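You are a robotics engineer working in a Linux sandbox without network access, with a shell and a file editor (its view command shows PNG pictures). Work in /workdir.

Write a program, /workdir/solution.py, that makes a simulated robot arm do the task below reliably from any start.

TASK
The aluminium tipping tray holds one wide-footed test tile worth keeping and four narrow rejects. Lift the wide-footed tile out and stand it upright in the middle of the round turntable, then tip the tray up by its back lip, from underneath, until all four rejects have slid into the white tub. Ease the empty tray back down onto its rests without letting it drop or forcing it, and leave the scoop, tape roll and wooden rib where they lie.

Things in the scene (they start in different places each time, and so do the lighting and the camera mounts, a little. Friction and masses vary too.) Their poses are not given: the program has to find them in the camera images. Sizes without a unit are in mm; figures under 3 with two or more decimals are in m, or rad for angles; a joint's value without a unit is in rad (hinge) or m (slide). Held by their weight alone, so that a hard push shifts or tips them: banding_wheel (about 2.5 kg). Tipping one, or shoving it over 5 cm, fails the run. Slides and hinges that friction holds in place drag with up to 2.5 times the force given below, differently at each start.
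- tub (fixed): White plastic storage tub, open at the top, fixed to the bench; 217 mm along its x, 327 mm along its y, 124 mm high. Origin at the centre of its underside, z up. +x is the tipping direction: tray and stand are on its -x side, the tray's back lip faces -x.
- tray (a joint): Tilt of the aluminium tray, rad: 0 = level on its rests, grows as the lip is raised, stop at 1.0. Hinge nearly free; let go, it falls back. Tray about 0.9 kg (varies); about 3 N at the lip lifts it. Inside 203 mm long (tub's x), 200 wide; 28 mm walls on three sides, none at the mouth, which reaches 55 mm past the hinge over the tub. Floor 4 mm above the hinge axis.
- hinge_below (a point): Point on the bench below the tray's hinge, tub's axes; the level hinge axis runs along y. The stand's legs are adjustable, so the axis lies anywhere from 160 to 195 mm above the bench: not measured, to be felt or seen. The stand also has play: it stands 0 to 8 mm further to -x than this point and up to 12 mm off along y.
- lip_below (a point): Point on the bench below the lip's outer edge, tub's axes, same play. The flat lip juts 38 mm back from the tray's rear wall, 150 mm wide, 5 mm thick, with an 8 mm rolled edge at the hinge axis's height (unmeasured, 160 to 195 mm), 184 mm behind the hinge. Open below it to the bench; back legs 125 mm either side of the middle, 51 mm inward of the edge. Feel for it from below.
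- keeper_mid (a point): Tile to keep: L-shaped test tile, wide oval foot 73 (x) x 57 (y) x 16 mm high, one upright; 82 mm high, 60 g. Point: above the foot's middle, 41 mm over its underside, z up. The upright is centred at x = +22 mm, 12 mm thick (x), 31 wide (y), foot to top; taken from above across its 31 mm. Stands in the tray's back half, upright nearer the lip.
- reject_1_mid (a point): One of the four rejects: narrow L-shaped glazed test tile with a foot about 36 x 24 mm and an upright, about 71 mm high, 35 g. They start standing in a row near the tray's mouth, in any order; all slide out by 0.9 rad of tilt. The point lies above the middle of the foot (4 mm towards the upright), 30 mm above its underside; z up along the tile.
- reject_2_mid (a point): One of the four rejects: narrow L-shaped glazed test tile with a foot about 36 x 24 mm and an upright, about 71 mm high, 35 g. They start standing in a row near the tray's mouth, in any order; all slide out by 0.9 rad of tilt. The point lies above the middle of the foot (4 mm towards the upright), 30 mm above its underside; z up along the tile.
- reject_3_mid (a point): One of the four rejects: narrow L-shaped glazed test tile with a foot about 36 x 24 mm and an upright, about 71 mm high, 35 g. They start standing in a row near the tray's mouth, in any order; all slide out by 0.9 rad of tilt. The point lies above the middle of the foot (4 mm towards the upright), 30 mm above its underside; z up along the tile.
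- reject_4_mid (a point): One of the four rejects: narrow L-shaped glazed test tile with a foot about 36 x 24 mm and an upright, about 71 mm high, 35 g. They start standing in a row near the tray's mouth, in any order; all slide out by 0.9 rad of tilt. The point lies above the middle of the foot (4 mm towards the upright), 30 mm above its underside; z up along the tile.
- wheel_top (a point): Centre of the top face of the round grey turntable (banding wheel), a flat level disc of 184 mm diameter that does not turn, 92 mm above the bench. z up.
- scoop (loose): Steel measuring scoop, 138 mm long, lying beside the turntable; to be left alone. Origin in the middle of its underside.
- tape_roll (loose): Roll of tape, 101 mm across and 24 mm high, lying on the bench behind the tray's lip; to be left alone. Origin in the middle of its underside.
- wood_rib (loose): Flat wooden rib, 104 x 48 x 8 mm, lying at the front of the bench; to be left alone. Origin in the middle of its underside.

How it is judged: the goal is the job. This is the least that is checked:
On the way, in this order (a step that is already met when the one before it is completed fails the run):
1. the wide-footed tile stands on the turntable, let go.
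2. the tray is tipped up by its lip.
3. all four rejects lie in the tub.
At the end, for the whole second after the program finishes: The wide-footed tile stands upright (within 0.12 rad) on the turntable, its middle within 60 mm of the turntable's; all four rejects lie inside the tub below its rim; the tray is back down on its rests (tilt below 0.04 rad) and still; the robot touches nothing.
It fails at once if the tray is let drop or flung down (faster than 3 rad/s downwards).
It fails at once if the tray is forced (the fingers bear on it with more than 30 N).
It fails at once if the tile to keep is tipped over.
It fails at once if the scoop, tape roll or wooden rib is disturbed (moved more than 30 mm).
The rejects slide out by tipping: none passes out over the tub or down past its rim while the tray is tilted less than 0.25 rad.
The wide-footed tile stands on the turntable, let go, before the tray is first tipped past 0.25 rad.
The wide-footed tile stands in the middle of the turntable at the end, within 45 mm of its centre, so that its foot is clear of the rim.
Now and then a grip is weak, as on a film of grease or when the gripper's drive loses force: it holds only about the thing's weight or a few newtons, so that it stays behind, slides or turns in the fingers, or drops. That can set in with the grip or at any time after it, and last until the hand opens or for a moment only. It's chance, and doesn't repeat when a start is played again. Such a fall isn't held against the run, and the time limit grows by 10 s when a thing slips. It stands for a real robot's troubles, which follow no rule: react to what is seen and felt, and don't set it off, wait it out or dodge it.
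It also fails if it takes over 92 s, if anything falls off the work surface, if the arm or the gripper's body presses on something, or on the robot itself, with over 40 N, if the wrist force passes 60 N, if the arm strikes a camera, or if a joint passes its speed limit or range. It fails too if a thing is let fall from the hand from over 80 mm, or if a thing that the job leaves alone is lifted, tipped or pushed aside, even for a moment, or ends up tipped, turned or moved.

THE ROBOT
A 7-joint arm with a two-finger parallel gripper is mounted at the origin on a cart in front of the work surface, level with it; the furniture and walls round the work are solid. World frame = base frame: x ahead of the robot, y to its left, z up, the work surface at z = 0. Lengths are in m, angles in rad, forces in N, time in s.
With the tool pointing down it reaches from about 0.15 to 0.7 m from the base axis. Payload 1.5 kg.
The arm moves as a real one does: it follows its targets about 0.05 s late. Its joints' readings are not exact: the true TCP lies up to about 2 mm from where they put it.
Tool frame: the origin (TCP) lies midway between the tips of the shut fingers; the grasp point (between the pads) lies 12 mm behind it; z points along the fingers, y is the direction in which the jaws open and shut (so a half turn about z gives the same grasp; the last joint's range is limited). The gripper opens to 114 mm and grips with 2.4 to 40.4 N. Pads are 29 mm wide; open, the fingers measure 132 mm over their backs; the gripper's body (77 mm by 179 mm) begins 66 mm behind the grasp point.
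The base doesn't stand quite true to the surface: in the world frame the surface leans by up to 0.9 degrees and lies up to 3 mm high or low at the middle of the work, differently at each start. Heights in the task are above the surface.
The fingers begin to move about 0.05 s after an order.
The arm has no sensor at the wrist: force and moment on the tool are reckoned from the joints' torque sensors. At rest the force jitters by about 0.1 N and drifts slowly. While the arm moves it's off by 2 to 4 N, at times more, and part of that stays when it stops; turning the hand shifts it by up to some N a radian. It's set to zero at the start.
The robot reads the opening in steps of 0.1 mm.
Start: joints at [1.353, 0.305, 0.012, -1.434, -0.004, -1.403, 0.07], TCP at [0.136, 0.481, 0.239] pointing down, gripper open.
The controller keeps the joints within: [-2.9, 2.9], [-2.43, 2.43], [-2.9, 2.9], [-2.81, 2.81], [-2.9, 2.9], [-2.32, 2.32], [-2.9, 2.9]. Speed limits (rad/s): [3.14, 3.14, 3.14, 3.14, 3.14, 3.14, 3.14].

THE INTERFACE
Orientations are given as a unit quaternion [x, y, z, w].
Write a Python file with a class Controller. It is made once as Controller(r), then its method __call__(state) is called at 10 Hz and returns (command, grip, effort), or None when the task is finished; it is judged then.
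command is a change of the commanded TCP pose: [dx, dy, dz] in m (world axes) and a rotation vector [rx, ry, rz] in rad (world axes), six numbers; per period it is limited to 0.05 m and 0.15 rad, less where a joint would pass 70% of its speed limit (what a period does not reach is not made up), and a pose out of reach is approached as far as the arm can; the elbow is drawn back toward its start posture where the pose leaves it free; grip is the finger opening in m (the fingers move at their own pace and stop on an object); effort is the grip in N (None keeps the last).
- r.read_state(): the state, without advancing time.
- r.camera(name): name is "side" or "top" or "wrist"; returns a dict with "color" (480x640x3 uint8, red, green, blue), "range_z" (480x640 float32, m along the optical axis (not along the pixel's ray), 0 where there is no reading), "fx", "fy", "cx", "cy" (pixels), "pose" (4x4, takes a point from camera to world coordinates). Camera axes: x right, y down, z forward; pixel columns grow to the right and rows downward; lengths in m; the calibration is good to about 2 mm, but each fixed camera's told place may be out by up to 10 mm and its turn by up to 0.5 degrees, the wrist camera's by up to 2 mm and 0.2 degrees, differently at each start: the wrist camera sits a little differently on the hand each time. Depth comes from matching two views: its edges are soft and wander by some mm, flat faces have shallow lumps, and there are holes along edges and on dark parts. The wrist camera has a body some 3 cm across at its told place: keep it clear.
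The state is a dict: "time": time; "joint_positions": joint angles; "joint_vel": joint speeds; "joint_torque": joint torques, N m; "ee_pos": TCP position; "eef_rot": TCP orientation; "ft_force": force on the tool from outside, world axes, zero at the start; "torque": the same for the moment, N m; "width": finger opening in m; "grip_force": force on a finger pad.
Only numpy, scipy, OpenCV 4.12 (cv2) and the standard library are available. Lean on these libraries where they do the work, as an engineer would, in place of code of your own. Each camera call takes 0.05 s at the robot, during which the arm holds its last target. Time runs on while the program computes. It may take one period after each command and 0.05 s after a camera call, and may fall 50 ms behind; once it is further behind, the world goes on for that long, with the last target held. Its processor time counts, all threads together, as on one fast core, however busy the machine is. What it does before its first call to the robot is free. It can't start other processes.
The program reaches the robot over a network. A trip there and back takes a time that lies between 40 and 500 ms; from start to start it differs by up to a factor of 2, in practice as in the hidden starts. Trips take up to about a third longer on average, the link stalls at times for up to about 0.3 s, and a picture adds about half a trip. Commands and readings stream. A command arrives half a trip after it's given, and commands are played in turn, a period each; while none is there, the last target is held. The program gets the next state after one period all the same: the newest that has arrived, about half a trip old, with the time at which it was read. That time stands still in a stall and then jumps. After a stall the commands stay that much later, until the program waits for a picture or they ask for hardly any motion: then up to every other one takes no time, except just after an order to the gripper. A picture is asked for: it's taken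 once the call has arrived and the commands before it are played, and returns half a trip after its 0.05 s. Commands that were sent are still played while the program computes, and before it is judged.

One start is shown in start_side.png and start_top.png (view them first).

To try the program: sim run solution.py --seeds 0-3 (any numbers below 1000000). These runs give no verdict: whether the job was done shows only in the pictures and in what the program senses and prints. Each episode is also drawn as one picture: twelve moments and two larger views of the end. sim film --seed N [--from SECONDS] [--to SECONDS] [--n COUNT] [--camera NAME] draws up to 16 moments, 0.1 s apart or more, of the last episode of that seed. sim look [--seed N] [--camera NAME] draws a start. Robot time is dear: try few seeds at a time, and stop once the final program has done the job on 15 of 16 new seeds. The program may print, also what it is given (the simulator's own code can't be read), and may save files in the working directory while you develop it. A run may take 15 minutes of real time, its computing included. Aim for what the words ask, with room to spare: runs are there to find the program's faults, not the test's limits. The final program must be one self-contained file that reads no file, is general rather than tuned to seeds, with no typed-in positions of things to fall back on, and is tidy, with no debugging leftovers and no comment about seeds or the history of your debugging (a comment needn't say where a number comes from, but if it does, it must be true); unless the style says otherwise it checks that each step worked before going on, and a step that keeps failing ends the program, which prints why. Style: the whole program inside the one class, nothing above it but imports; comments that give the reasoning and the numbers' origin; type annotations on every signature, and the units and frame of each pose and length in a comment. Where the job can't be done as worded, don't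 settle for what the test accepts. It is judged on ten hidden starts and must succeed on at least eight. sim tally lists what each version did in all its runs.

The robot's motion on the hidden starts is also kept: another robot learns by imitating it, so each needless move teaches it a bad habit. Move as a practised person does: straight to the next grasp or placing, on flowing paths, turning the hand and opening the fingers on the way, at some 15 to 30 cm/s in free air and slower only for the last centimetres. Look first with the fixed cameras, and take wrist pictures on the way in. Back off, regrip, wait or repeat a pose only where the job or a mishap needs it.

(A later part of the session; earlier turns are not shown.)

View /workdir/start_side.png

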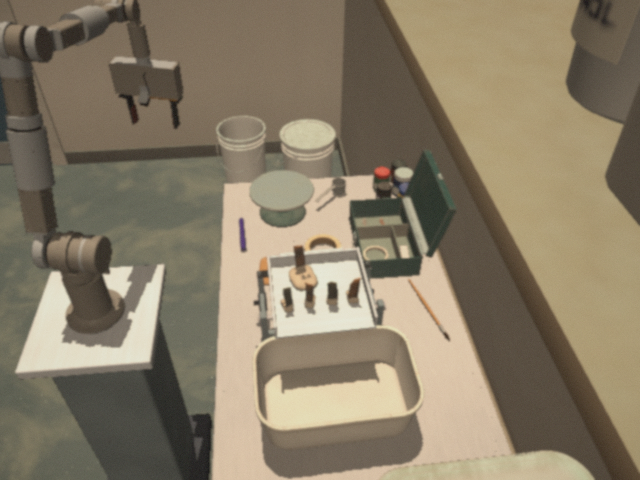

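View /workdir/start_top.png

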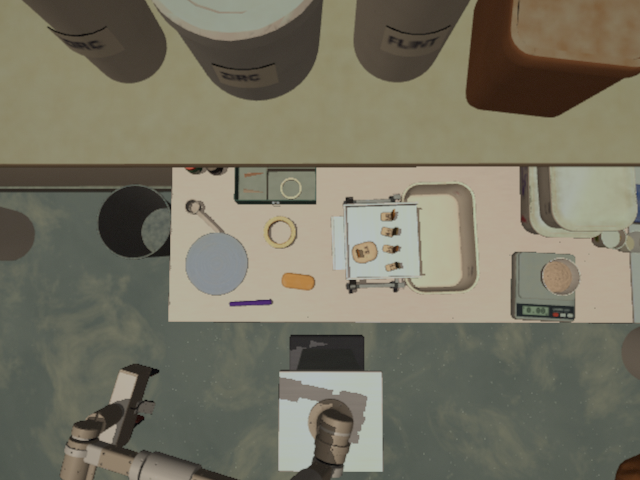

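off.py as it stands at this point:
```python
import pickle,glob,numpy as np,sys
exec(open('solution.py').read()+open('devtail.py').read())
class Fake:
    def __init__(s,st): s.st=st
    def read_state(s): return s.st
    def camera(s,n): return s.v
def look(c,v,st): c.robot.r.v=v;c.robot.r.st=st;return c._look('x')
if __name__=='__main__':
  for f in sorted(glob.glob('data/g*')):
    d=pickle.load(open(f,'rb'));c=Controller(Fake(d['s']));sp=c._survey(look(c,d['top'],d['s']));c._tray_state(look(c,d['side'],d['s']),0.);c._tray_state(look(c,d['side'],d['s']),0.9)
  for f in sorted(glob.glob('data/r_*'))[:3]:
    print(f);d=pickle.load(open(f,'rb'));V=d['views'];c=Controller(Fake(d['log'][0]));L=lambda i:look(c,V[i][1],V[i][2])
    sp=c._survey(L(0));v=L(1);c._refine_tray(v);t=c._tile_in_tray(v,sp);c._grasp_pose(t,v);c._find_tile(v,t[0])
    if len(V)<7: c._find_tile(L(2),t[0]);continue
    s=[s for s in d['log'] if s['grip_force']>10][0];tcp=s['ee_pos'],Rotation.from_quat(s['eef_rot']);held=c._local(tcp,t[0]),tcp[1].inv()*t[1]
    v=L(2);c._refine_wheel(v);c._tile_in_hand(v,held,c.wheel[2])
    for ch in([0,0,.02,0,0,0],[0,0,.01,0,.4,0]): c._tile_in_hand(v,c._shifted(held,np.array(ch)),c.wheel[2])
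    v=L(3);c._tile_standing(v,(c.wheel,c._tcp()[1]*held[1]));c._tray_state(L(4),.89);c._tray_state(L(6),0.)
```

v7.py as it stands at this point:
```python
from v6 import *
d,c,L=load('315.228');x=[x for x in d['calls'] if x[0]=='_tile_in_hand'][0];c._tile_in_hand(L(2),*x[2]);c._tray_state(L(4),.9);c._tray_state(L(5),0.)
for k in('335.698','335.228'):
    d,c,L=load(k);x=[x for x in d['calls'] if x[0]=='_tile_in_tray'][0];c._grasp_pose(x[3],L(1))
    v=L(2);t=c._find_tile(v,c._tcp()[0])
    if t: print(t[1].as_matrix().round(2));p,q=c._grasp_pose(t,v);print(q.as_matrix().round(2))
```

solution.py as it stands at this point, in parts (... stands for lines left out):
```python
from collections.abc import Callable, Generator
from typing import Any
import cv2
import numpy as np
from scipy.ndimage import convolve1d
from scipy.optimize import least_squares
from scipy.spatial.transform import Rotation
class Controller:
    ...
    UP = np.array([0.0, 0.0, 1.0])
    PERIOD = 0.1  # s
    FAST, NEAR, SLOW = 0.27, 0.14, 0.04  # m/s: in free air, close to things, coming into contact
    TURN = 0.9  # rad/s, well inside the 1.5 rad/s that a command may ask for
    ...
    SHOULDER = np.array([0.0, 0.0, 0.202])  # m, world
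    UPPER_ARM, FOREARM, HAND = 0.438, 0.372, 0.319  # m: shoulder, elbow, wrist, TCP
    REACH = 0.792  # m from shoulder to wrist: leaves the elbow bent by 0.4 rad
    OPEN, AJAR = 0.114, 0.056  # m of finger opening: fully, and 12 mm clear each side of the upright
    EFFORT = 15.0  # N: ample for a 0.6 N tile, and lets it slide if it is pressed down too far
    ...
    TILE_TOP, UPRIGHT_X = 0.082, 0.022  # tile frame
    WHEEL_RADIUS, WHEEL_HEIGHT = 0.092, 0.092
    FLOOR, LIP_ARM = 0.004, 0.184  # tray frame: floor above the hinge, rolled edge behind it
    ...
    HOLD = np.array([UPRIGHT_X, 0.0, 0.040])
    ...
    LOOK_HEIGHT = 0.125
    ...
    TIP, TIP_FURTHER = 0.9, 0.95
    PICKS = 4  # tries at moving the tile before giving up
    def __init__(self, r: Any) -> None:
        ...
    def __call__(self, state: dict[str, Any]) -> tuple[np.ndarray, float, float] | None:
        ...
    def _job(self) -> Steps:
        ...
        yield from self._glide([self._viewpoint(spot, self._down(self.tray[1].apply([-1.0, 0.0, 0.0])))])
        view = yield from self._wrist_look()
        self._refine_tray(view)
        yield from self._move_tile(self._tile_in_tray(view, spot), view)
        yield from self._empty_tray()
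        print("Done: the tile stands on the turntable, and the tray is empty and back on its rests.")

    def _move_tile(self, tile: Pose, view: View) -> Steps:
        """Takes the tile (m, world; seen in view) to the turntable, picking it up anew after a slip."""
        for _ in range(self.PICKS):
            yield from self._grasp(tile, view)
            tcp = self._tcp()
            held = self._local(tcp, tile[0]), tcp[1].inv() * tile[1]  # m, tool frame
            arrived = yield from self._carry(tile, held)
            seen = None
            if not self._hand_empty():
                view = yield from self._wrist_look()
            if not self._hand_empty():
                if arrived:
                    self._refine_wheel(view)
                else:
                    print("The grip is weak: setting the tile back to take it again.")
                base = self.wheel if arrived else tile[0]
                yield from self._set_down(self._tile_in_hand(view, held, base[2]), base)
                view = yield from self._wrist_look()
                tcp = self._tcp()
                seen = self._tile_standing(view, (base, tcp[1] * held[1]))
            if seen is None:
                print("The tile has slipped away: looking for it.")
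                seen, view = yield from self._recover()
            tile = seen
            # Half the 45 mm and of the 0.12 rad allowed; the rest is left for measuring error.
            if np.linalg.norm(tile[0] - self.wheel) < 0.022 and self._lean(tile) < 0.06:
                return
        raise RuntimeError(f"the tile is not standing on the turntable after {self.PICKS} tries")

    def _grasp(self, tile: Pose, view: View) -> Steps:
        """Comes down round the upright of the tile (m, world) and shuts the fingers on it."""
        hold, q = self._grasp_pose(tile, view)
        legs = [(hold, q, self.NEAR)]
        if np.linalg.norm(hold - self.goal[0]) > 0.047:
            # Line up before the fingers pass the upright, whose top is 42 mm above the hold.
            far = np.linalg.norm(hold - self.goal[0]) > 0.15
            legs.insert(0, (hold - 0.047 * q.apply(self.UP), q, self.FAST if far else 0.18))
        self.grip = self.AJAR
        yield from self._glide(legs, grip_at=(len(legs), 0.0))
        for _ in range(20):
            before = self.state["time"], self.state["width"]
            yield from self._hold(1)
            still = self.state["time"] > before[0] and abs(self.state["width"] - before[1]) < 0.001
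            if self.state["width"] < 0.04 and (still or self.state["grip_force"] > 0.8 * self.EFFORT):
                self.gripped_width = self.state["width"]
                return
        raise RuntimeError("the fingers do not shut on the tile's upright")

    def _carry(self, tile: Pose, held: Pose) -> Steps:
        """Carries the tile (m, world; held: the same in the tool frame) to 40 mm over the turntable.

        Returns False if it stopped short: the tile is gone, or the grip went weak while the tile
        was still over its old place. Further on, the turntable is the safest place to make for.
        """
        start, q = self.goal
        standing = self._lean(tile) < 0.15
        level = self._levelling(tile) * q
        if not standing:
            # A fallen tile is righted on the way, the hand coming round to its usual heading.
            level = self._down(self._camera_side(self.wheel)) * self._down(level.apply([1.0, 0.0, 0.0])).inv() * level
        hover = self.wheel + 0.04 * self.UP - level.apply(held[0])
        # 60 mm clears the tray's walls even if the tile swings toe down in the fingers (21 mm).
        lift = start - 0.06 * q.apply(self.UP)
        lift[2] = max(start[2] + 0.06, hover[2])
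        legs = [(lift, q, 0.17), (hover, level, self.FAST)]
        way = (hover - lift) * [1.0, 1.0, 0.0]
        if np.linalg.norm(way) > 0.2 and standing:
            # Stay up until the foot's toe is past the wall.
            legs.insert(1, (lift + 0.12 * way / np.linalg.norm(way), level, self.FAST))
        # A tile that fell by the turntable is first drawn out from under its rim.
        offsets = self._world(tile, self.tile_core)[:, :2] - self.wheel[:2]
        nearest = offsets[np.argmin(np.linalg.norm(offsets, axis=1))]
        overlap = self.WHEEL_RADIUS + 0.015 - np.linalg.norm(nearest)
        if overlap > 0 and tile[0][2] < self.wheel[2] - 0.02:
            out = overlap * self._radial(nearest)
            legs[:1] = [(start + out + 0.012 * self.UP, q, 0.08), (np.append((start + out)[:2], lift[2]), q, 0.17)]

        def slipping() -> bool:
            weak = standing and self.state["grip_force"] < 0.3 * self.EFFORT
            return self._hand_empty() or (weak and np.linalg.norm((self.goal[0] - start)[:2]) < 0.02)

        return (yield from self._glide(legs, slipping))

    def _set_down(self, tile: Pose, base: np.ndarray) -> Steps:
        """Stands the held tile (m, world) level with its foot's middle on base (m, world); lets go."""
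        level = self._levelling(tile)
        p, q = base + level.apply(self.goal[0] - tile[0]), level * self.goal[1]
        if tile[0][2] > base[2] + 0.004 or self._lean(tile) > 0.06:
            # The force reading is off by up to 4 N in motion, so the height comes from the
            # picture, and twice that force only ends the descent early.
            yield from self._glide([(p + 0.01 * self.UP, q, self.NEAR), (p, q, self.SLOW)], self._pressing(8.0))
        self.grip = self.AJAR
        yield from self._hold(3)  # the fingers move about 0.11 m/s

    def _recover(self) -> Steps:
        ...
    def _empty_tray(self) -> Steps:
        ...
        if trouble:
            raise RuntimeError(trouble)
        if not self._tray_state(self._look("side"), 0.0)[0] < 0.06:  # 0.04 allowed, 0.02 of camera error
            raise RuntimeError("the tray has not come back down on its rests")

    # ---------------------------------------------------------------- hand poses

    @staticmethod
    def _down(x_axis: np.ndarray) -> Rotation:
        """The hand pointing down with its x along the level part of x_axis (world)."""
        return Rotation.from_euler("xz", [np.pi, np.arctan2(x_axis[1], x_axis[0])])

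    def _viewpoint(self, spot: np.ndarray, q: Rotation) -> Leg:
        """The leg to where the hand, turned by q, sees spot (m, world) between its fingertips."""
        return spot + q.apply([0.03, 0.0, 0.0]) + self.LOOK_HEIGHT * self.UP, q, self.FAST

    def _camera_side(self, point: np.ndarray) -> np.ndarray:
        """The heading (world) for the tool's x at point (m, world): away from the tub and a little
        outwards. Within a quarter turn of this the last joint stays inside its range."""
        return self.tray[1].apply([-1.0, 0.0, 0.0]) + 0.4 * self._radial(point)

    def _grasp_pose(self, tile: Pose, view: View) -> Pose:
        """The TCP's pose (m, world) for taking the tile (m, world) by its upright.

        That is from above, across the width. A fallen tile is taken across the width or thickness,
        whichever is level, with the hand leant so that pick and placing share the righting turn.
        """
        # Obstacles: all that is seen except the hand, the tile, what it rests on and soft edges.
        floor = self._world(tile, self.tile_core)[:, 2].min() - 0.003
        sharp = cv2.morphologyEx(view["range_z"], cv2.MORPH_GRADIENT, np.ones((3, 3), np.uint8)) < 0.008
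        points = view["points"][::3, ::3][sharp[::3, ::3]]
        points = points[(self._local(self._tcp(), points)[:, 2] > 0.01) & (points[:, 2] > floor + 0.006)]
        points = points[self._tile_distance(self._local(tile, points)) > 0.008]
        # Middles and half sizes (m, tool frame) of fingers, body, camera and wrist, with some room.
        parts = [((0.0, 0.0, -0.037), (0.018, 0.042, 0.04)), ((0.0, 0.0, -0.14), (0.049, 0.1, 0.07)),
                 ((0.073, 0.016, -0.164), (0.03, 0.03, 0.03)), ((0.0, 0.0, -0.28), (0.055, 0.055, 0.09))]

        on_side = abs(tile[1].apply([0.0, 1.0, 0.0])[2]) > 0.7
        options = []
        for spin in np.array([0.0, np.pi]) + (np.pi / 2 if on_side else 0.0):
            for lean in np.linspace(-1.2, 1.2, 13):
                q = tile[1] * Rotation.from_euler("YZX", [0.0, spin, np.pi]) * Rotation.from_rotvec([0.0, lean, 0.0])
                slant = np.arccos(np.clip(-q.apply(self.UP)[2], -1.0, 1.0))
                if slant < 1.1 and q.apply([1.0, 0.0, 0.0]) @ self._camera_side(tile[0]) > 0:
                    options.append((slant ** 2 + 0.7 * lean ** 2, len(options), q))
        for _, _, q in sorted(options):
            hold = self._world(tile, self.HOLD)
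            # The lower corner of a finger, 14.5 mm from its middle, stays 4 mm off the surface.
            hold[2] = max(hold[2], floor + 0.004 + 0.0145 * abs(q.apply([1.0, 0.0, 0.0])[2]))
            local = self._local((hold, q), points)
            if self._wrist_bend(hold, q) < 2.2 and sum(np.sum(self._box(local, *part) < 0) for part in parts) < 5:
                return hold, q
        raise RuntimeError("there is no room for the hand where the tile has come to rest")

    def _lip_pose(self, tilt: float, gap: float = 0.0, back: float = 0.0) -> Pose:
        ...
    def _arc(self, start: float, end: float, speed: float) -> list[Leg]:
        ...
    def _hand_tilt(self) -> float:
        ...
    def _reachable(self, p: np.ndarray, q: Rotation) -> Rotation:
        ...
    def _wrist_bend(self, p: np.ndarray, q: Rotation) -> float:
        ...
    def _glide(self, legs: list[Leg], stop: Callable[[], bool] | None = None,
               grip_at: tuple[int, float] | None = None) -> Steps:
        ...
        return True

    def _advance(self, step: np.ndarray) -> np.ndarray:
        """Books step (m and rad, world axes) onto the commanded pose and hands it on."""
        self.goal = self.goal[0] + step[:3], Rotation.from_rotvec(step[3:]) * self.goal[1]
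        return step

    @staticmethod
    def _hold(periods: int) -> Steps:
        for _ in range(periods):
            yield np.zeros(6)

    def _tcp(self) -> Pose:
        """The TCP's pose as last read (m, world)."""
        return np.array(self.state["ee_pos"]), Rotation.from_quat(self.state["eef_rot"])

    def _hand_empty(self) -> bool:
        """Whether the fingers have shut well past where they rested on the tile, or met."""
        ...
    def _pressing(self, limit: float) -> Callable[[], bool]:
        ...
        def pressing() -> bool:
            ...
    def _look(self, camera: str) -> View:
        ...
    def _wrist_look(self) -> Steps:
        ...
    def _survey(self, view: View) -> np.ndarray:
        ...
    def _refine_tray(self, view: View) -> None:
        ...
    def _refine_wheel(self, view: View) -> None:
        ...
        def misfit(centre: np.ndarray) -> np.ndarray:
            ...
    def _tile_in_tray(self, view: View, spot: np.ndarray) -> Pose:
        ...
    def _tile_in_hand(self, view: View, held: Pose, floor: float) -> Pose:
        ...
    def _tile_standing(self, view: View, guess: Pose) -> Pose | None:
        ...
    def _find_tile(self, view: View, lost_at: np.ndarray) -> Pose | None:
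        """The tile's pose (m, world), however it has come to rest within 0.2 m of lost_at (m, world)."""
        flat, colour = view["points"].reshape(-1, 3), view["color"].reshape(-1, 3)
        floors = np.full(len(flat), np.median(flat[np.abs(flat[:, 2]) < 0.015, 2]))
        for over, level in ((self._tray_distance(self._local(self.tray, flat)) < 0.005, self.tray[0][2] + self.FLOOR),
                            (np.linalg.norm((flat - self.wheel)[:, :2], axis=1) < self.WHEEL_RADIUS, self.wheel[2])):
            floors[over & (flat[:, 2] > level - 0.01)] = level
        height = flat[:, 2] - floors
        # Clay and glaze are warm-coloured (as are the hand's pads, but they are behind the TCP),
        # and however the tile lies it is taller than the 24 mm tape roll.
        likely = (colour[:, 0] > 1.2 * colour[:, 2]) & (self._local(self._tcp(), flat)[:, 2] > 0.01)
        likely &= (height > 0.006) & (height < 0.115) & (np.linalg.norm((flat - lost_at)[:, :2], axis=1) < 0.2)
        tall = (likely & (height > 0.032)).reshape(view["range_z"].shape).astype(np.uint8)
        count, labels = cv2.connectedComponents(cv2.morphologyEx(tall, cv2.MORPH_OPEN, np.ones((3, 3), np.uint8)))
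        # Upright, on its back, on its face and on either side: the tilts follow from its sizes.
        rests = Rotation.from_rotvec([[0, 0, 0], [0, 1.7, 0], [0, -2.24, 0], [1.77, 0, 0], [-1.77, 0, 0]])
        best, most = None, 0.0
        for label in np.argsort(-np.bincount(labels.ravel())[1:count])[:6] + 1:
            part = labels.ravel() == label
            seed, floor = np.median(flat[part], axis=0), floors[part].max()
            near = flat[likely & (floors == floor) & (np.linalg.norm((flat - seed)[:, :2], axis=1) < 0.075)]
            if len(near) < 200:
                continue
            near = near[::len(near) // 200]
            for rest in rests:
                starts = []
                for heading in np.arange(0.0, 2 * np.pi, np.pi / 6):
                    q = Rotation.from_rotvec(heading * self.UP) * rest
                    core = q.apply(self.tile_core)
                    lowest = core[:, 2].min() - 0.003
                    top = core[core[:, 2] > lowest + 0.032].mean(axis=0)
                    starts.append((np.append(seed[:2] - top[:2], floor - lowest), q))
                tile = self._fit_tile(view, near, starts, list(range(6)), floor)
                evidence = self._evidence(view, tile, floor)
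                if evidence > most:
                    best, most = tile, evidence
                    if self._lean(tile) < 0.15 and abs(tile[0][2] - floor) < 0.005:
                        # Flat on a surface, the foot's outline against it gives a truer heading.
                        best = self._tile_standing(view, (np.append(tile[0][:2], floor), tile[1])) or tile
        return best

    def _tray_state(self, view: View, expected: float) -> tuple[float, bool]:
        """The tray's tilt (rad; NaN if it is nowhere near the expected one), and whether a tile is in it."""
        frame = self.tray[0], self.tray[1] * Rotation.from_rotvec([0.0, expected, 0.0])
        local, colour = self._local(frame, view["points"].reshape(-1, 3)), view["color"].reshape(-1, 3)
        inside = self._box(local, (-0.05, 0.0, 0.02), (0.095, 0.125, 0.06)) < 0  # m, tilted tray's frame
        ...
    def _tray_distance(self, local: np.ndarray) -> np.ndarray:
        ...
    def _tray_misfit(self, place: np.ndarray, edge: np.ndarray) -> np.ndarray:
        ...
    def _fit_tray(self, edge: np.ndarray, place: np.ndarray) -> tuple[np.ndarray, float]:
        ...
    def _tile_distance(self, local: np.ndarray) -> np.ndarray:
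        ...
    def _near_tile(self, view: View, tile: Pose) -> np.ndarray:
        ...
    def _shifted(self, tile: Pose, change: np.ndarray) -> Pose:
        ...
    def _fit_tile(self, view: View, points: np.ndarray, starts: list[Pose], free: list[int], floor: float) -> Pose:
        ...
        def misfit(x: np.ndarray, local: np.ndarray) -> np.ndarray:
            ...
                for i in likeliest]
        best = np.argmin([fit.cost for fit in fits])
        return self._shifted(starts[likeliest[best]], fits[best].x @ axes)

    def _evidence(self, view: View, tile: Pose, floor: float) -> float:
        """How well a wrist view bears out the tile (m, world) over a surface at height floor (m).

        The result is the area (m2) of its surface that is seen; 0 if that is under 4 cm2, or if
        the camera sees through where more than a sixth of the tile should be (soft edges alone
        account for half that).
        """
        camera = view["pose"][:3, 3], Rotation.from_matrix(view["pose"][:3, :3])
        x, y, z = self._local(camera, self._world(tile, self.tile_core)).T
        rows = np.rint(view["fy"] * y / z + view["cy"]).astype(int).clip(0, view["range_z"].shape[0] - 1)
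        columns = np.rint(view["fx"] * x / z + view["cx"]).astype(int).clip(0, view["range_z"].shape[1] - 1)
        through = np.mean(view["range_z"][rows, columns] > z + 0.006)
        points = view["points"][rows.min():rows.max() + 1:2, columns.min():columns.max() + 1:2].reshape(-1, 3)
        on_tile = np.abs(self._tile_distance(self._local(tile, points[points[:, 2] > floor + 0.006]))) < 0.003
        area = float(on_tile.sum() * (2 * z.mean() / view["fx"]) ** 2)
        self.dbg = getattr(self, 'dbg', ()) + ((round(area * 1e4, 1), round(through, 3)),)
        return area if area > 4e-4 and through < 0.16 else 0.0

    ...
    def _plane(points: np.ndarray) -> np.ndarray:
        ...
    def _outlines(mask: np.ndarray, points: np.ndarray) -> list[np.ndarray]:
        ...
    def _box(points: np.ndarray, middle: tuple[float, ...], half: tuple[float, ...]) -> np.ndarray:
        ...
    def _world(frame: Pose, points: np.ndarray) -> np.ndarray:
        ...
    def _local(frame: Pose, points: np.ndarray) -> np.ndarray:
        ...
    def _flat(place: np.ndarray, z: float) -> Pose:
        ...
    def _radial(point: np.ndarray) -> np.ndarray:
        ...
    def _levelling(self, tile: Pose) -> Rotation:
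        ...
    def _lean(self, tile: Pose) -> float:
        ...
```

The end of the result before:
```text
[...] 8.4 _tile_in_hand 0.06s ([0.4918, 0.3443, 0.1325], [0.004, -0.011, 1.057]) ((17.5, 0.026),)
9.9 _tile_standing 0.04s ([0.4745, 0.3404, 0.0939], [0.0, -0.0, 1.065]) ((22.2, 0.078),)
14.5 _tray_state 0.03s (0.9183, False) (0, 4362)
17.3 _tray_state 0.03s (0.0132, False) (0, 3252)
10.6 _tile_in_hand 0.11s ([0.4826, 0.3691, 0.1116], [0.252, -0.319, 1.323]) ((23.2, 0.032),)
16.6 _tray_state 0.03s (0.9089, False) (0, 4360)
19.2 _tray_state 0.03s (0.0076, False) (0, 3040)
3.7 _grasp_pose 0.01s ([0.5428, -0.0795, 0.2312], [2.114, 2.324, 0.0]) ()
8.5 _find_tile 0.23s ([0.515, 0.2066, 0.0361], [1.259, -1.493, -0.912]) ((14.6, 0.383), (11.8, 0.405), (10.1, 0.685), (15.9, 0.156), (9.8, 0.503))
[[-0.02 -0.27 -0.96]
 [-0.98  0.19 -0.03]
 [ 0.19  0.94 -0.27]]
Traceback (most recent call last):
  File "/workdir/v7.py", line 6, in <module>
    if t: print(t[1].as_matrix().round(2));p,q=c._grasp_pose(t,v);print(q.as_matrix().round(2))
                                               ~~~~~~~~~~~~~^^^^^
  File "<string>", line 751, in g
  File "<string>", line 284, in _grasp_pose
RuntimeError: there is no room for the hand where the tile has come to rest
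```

```bash
cd /workdir; cat > ed.py <<'E'
s=open('solution.py').read()
def rep(a,b):
    global s
    assert s.count(a)==1,a
    s=s.replace(a,b)
def between(a,b,new):
    global s
    i=s.index(a);j=s.index(b,i);s=s[:i]+new+s[j:]
def save(): open('solution.py','w').write(s)
E
python3 - <<'E'
exec(open('ed.py').read())
between("    def _move_tile(","    def _grasp(self",'''    def _move_tile(self, tile: Pose, view: View) -> Steps:
        """Takes the tile (m, world; seen in view) to the turntable, picking it up anew after a slip."""
        for _ in range(self.PICKS):
            yield from self._grasp(tile, view)
            tcp = self._tcp()
            held = self._local(tcp, tile[0]), tcp[1].inv() * tile[1]  # m, tool frame
            # To stand a tile up, the hand must end within some 1.25 rad of pointing down.
            if held[1].apply(self.UP)[2] < -np.cos(1.25):
                found = yield from self._stand_on_wheel(tile, held)
            else:
                found = yield from self._lay_on_wheel(tile)
            if found is None:
                print("The tile is not standing where it should: looking for it.")
                found = yield from self._recover()
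            tile, view = found
            # Half the 45 mm and of the 0.12 rad allowed; the rest is left for measuring error.
            if np.linalg.norm(tile[0] - self.wheel) < 0.022 and self._lean(tile) < 0.06:
                return
        raise RuntimeError(f"the tile is not standing on the turntable after {self.PICKS} tries")

''')
between("    def _carry(","        # 60 mm clears",'''    def _stand_on_wheel(self, tile: Pose, held: Pose) -> Steps:
        """Stands the gripped tile (m, world; held: the same in the tool frame) on the turntable, or
        back in its place if the grip fails at once. Returns its pose and view if it is seen to stand."""
        q = self._levelling(tile) * self.goal[1]
        if self._lean(tile) > self.STANDING:
            # A fallen tile is righted on the way, the hand coming round to its usual heading.
            q = self._down(self._camera_side(self.wheel)) * self._down(q.apply([1.0, 0.0, 0.0])).inv() * q
        arrived = yield from self._carry(tile, self.wheel + self.HOVER * self.UP - q.apply(held[0]), q)
        view = None if self._hand_empty() else (yield from self._wrist_look())
        if self._hand_empty():
            return None
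        if arrived:
            self._refine_wheel(view)
        else:
            print("The grip is weak: setting the tile back to take it again.")
        base = self.wheel if arrived else tile[0]
        tile = self._tile_in_hand(view, held, base[2])
        level = self._levelling(tile)
        yield from self._set_down(base + level.apply(self.goal[0] - tile[0]), level * self.goal[1])
        view = yield from self._wrist_look()
        seen = self._tile_standing(view, (base, level * tile[1]))
        return None if seen is None else (seen, view)

    def _lay_on_wheel(self, tile: Pose) -> Steps:
        """Moves a fallen tile (m, world), gripped where the hand had no room to lean, to the open
        turntable as it lies, the jaws square to the tray. It is taken again from there."""
        p, q = self.goal
        q = self._down(self._camera_side(self.wheel)) * self._down(q.apply([1.0, 0.0, 0.0])).inv() * q
        p = self.wheel + (p[2] - self._underside(tile) + 0.002) * self.UP
        if (yield from self._carry(tile, p + self.HOVER * self.UP, q)):
            yield from self._set_down(p, q)

    def _carry(self, tile: Pose, hover: np.ndarray, level: Rotation) -> Steps:
        """Carries the tile from where it is (m, world) until the TCP's pose is hover (m, world), level.

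        Returns False if it stopped short: the tile is gone, or the grip went weak while the tile
        was still over its old place. Further on, the turntable is the safest place to make for.
        """
        start, q = self.goal
        standing = self._lean(tile) < self.STANDING
''')
between("    def _set_down(","        self.grip = self.AJAR\n        yield from self._hold(3)",'''    def _set_down(self, p: np.ndarray, q: Rotation) -> Steps:
        """Lowers the TCP to the pose p (m, world), q in which the tile rests, and lets go."""
        if self.goal[0][2] > p[2] + 0.004:
            # The force reading is off by up to 4 N in motion, so the height comes from the
            # pictures, and twice that force only ends the descent early.
            yield from self._glide([(p + 0.01 * self.UP, q, self.NEAR), (p, q, self.SLOW)], self._pressing(8.0))
''')
rep("    PICKS = 4","    HOVER = 0.04  # m between tile and turntable for the last picture: room for a tile that has slid\n    STANDING = 0.15  # rad: a tile that leans more than this counts as fallen\n    PICKS = 5")
rep("floor = self._world(tile, self.tile_core)[:, 2].min() - 0.003","floor = self._underside(tile)")
rep("np.linspace(-1.2, 1.2, 13)","np.linspace(-2.2, 2.2, 23)")
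rep('''Rotation.from_euler("YZX", [0.0, spin, np.pi]) * Rotation.from_rotvec([0.0, lean, 0.0])''','''Rotation.from_euler("ZXY", [spin, np.pi, lean])''')
rep('''                    options.append((slant ** 2 + 0.7 * lean ** 2, len(options), q))''','''                    # A lean that is too great for standing the tile up is the last resort.
                    cost = slant ** 2 + 0.7 * lean ** 2 if abs(lean) < 1.25 else 10.0 + slant
                    options.append((cost, len(options), q))''')
rep("if self._lean(tile) < 0.15 and","if self._lean(tile) < self.STANDING and")
rep("> z + 0.006)","> 1.025 * z)")
rep("return area if area > 4e-4 and through < 0.16 else 0.0","return area * max(0.0, 1.0 - through / 0.18) if area > 4e-4 else 0.0")
between("        The result is the area","        \"\"\"\n        camera =",'''        The result is the area (m2) of its surface that is seen, marked down as the camera sees
        through it; 0 if under 4 cm2 is seen or 18% is seen through (soft edges make up to 8%).
''')
s+='''
    def _underside(self, tile: Pose) -> float:
        """The height (m, world) of the tile's lowest point."""
        return float(self._world(tile, self.tile_core)[:, 2].min()) - 0.003
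'''
between("                    core = q.apply(self.tile_core)","                tile = self._fit_tile(view, near",'''                    core, lowest = q.apply(self.tile_core), self._underside((np.zeros(3), q))
                    top = core[core[:, 2] > lowest + 0.032].mean(axis=0)
                    starts.append((np.append(seed[:2] - top[:2], floor - lowest), q))
''')
save()
E
export OPENBLAS_NUM_THREADS=1; python3 off.py | grep find_tile| cut -c1-350; python3 v7.py
```

```text
4.0 _find_tile 1.07s ([0.6629, -0.1306, 0.1888], [-0.0, 0.0, 0.972]) ((16.8, 0.261), (12.7, 0.473), (9.7, 0.553), (10.7, 0.629), (14.7, 0.191), (17.5, 0.174), (7.6, 0.577), (13.5, 0.428), (16.5, 0.181), (13.0, 0.229), (16.4, 0.171), (9.5, 0.391), (13.7, 0.468), (10.7, 0.347), (9.8, 0.272), (9.6, 0.591), (5.5, 0.245), (9.9, 0.441), (9.3, 0.532), (9.
8.0 _find_tile 0.26s ([0.6623, -0.1319, 0.1888], [-0.0, 0.0, 1.043]) ((15.3, 0.254), (9.9, 0.35), (11.3, 0.33), (10.9, 0.465))
3.3 _find_tile 1.31s ([0.48, -0.0374, 0.193], [0.0, 0.0, 1.673]) ((13.9, 0.678), (10.3, 0.629), (10.1, 0.449), (8.1, 0.575), (4.3, 0.228), (2.4, 0.315), (2.6, 0.093), (2.9, 0.167), (3.6, 0.476), (14.5, 0.142), (14.8, 0.114), (4.6, 0.548), (10.6, 0.463), (10.0, 0.379), (4.3, 0.23), (2.7, 0.169), (2.6, 0.038), (2.9, 0.181), (3.1, 0.451), (3.4, 0.014)
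3.7 _find_tile 1.11s ([0.6055, -0.1156, 0.1677], [-0.0, -0.0, 1.062]) ((15.7, 0.237), (7.2, 0.477), (10.6, 0.484), (11.3, 0.396), (12.7, 0.193), (16.8, 0.179), (10.6, 0.414), (11.9, 0.508), (13.9, 0.344), (8.1, 0.229), (7.0, 0.429), (5.7, 0.204), (11.6, 0.51), (8.2, 0.295), (12.1, 0.056), (8.4, 0.515), (7.3, 0.313), (9.3, 0.347), (8.5, 0.379), (8.2
10.6 _tile_in_hand 0.11s ([0.4826, 0.3691, 0.1116], [0.252, -0.319, 1.323]) ((23.2, 0.034),)
16.6 _tray_state 0.05s (0.9089, False) (0, 4360)
19.2 _tray_state 0.04s (0.0076, False) (0, 3040)
3.7 _grasp_pose 0.00s ([0.5428, -0.0795, 0.2312], [2.114, 2.324, 0.0]) ()
8.5 _find_tile 0.22s ([0.515, 0.2066, 0.0361], [1.259, -1.493, -0.912]) ((14.6, 0.357), (11.8, 0.315), (10.1, 0.564), (15.9, 0.087), (9.8, 0.406))
[[-0.02 -0.27 -0.96]
 [-0.98  0.19 -0.03]
 [ 0.19  0.94 -0.27]]
Traceback (most recent call last):
  File "/workdir/v7.py", line 6, in <module>
    if t: print(t[1].as_matrix().round(2));p,q=c._grasp_pose(t,v);print(q.as_matrix().round(2))
                                               ~~~~~~~~~~~~~^^^^^
  File "<string>", line 773, in g
  File "<string>", line 304, in _grasp_pose
RuntimeError: there is no room for the hand where the tile has come to rest
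```

```bash
cd /workdir; python3 - <<'E'
exec(open('ed.py').read())
rep('''        tall = (likely''','''        likely &= local[:, 0] < -0.05  # the rejects stand nearer the mouth
        tall = (likely''')
rep('''        floors = np.full(''','''        local = self._local(self.tray, flat)
        floors = np.full(''')
rep("self._tray_distance(self._local(self.tray, flat))","self._tray_distance(local)")
save()
E
sed 's/^            if self._wrist_bend(hold, q) < 2.2/            print(q.apply(self.UP).round(2),hold.round(3),self._wrist_bend(hold,q),[np.sum(self._box(local, *part) < 0) for part in parts], points[self._box(local,*parts[0])<0][:2].round(3).tolist())\n&/' solution.py > /tmp/s.py; sed -i "s/open('solution.py')/open(__import__('os').environ.get('S','solution.py'))/" off.py; S=/tmp/s.py python3 v7.py 2>&1 | tail -22
```

```text
19.2 _tray_state 0.14s (0.0076, False) (0, 3040)
[ 0.  0. -1.] [ 0.543 -0.08   0.231] 1.4329991930589059 [np.int64(0), np.int64(0), np.int64(0), np.int64(0)] []
3.7 _grasp_pose 0.03s ([0.5428, -0.0795, 0.2312], [2.114, 2.324, 0.0]) ()
8.5 _find_tile 0.76s ([0.515, 0.2066, 0.0361], [1.259, -1.493, -0.912]) ((14.6, 0.357), (11.8, 0.315), (10.1, 0.564), (15.9, 0.087), (9.8, 0.406))
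[[-0.02 -0.27 -0.96]
 [-0.98  0.19 -0.03]
 [ 0.19  0.94 -0.27]]
[ 0.75 -0.14 -0.64] [0.476 0.184 0.029] 0.7196859649300293 [np.int64(0), np.int64(158), np.int64(0), np.int64(0)] []
[ 0.6  -0.17 -0.78] [0.476 0.184 0.029] 0.5503382305116673 [np.int64(0), np.int64(243), np.int64(0), np.int64(0)] []
[ 0.87 -0.12 -0.49] [0.476 0.184 0.029] 1.0097676540803333 [np.int64(0), np.int64(55), np.int64(0), np.int64(0)] []
[ 0.05 -0.19 -0.98] [0.476 0.184 0.029] 0.9598487121873609 [np.int64(0), np.int64(410), np.int64(0), np.int64(0)] []
[-0.15 -0.19 -0.97] [0.476 0.184 0.029] 1.1975920577290586 [np.int64(0), np.int64(407), np.int64(0), np.int64(0)] []
[ 0.25 -0.19 -0.95] [0.476 0.184 0.029] 0.7384245832517192 [np.int64(0), np.int64(394), np.int64(0), np.int64(0)] []
[-0.34 -0.17 -0.92] [0.476 0.184 0.029] 1.4392588221630456 [np.int64(0), np.int64(359), np.int64(0), np.int64(0)] []
[ 0.43 -0.18 -0.88] [0.476 0.184 0.029] 0.57252202999601 [np.int64(0), np.int64(315), np.int64(0), np.int64(0)] []
Traceback (most recent call last):
  File "/workdir/v7.py", line 6, in <module>
    if t: print(t[1].as_matrix().round(2));p,q=c._grasp_pose(t,v);print(q.as_matrix().round(2))
                                               ~~~~~~~~~~~~~^^^^^
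  File "<string>", line 776, in g
  File "<string>", line 305, in _grasp_pose
RuntimeError: there is no room for the hand where the tile has come to rest
```

```bash
cd /workdir; python3 - <<'E'
exec(open('ed.py').read())
rep('''                        best = self._tile_standing(view, (np.append(tile[0][:2], floor), tile[1])) or tile
        return best
''','''                        best = self._tile_standing(view, (np.append(tile[0][:2], floor), tile[1])) or tile
        if best is None or self._lean(best) < self.STANDING:
            return best
        # A fallen tile's roll is poorly seen, and level jaws will set it level as they shut.
        jaws = best[1].apply(self._jaw_axis(best))
        roll = Rotation.align_vectors(jaws * [1.0, 1.0, 0.0], jaws)[0]
        return self._shifted(best, np.append(np.zeros(3), best[1].inv().apply(roll.as_rotvec())))
''')
rep('''        on_side = abs(tile[1].apply([0.0, 1.0, 0.0])[2]) > 0.7
''','')
rep("(np.pi / 2 if on_side else 0.0)","np.pi / 2 * self._jaw_axis(tile)[0]")
rep('''    def _grasp_pose(''','''    @staticmethod
    def _jaw_axis(tile: Pose) -> np.ndarray:
        """The axis (tile frame) to grip the tile (m, world) along: y, or x if it lies on its side."""
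        return np.eye(3)[0 if abs(tile[1].apply([0.0, 1.0, 0.0])[2]) > 0.7 else 1]

    def _grasp_pose(''')
save()
E
python3 v7.py | tail -12 | cut -c1-200
mk(){ (cat solution.py devtail.py; echo "MODE='$1';YD=$2"; cat inj.py) > $3; }; mk drop 0.15 dev_d.py; sim run dev_d.py --seeds 6-8 | cut -c1-220
```

```text
10.6 _tile_in_hand 0.12s ([0.4826, 0.3691, 0.1116], [0.252, -0.319, 1.323]) ((23.2, 0.034),)
16.6 _tray_state 0.15s (0.9089, False) (0, 4360)
19.2 _tray_state 0.16s (0.0076, False) (0, 3040)
3.7 _grasp_pose 0.03s ([0.5428, -0.0795, 0.2312], [2.114, 2.324, 0.0]) ()
8.5 _find_tile 0.79s ([0.5149, 0.2049, 0.0406], [1.401, -1.434, -1.076]) ((14.6, 0.357), (11.8, 0.315), (10.1, 0.564), (15.9, 0.087), (9.8, 0.406))
[[-0.02 -0.28 -0.96]
 [-1.    0.01  0.02]
 [-0.    0.96 -0.28]]
seed 6: ran (14.99 s, 0.62 s of it while the program computed)
  peaks (forces smoothed over 0.04 s; joint_speed as a share of its limit): {'wrist_N': 6.47, 'joint_speed': 0.38}
  printed:
    0.2 _survey 0.07s [0.5496, -0.0964, 0.1857] ()
    3.7 _refine_tray 0.02s None ()
    3.7 _tile_in_tray 0.05s ([0.545, -0.1013, 0.1912], [0.0, 0.0, 1.674]) ((26.5, 0.06),)
    3.7 _grasp_pose 0.00s ([0.5427, -0.0795, 0.2312], [2.104, 2.333, 0.0]) ()
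    drop at [0.51996069 0.06401433 0.28138962]
    The tile is not standing where it should: looking for it.
    8.6 _find_tile 0.24s ([0.4839, 0.1487, 0.0342], [-0.053, 2.458, -1.913]) ((16.6, 0.428), (18.8, 0.098), (22.9, 0.132), (23.0, 0.13), (22.8, 0.102))
    8.6 _grasp_pose 0.02s ([0.4636, 0.109, 0.0244], [-2.164, -2.259, -0.02]) ()
    The tile is not standing where it should: looking for it.
    13.4 _find_tile 0.22s ([0.4865, 0.1483, 0.0335], [1.796, 0.153, 0.121]) ((8.5, 0.508), (17.9, 0.132), (17.6, 0.144), (17.6, 0.144), (16.8, 0.166))
    Stopped: there is no room for the hand where the tile has come to rest.
    /workdir/data/r_1799215613.435_1716.pkl
seed 7: ran (11.83 s, 1.72 s of it while the program computed)
  peaks (forces smoothed over 0.04 s; joint_speed as a share of its limit): {'wrist_N': 4.76, 'joint_speed': 0.29}
  printed:
    0.3 _survey 0.04s [0.6068, -0.0389, 0.1634] ()
    3.8 _refine_tray 0.01s None ()
    3.8 _tile_in_tray 0.06s ([0.5977, -0.0445, 0.1651], [0.0, 0.0, 1.186]) ((25.2, 0.063),)
    3.8 _grasp_pose 0.01s ([0.606, -0.0241, 0.2051], [2.605, 1.756, 0.0]) ()
    drop at [0.56082042 0.11296163 0.25633464]
    The tile is not standing where it should: looking for it.
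    8.8 _find_tile 1.52s ([0.695, 0.1866, 0.0182], [-1.071, 1.179, 1.179]) ((12.9, 0.196), (9.0, 0.416), (12.4, 0.394), (12.1, 0.411), (10.7, 0.522), (9.6, 0.374), (7.3, 0.354), (10.8, 0.308), (8.6, 0.611), (9.0, 0.591),
    Stopped: there is no room for the hand where the tile has come to rest.
    /workdir/data/r_1799215612.839_1718.pkl
seed 8: stopped at 10.20 s: the force at the wrist passed 60 N (10.2 s, 0.66 s of it while the program computed)
  peaks (forces smoothed over 0.04 s; joint_speed as a share of its limit): {'wrist_N': 60.65, 'joint_speed': 0.45}
  printed:
    0.2 _survey 0.04s [0.5291, -0.025, 0.1778] ()
    3.4 _refine_tray 0.01s None ()
    3.4 _tile_in_tray 0.06s ([0.5273, -0.0288, 0.1796], [0.0, 0.0, 1.35]) ((24.9, 0.051),)
    3.4 _grasp_pose 0.00s ([0.5321, -0.0074, 0.2196], [2.452, 1.963, 0.0]) ()
    drop at [0.51363693 0.12536147 0.27204912]
    The tile is not standing where it should: looking for it.
    7.9 _find_tile 0.62s ([0.4129, 0.1517, 0.0325], [-1.769, -0.575, 0.439]) ((13.6, 0.007), (15.8, 0.026), (13.1, 0.293), (13.5, 0.236), (16.2, 0.03), (9.7, 0.176), (8.1, 0.345), (7.2, 0.603), (7.8, 0.563), (7.9, 0.419)
    7.9 _grasp_pose 0.02s ([0.408, 0.1958, 0.0219], [-1.276, -2.503, -0.234]) ()
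seed 6 drawn, picture: /workdir/pics/film_16_6.png
seed 7 drawn, picture: /workdir/pics/film_16_7.png
seed 8 drawn, picture: /workdir/pics/film_16_8.png
3 run
Traceback (most recent call last):
  File "/workdir/v7.py", line 6, in <module>
    if t: print(t[1].as_matrix().round(2));p,q=c._grasp_pose(t,v);print(q.as_matrix().round(2))
                                               ~~~~~~~~~~~~~^^^^^
  File "<string>", line 784, in g
  File "<string>", line 308, in _grasp_pose
RuntimeError: there is no room for the hand where the tile has come to rest
```

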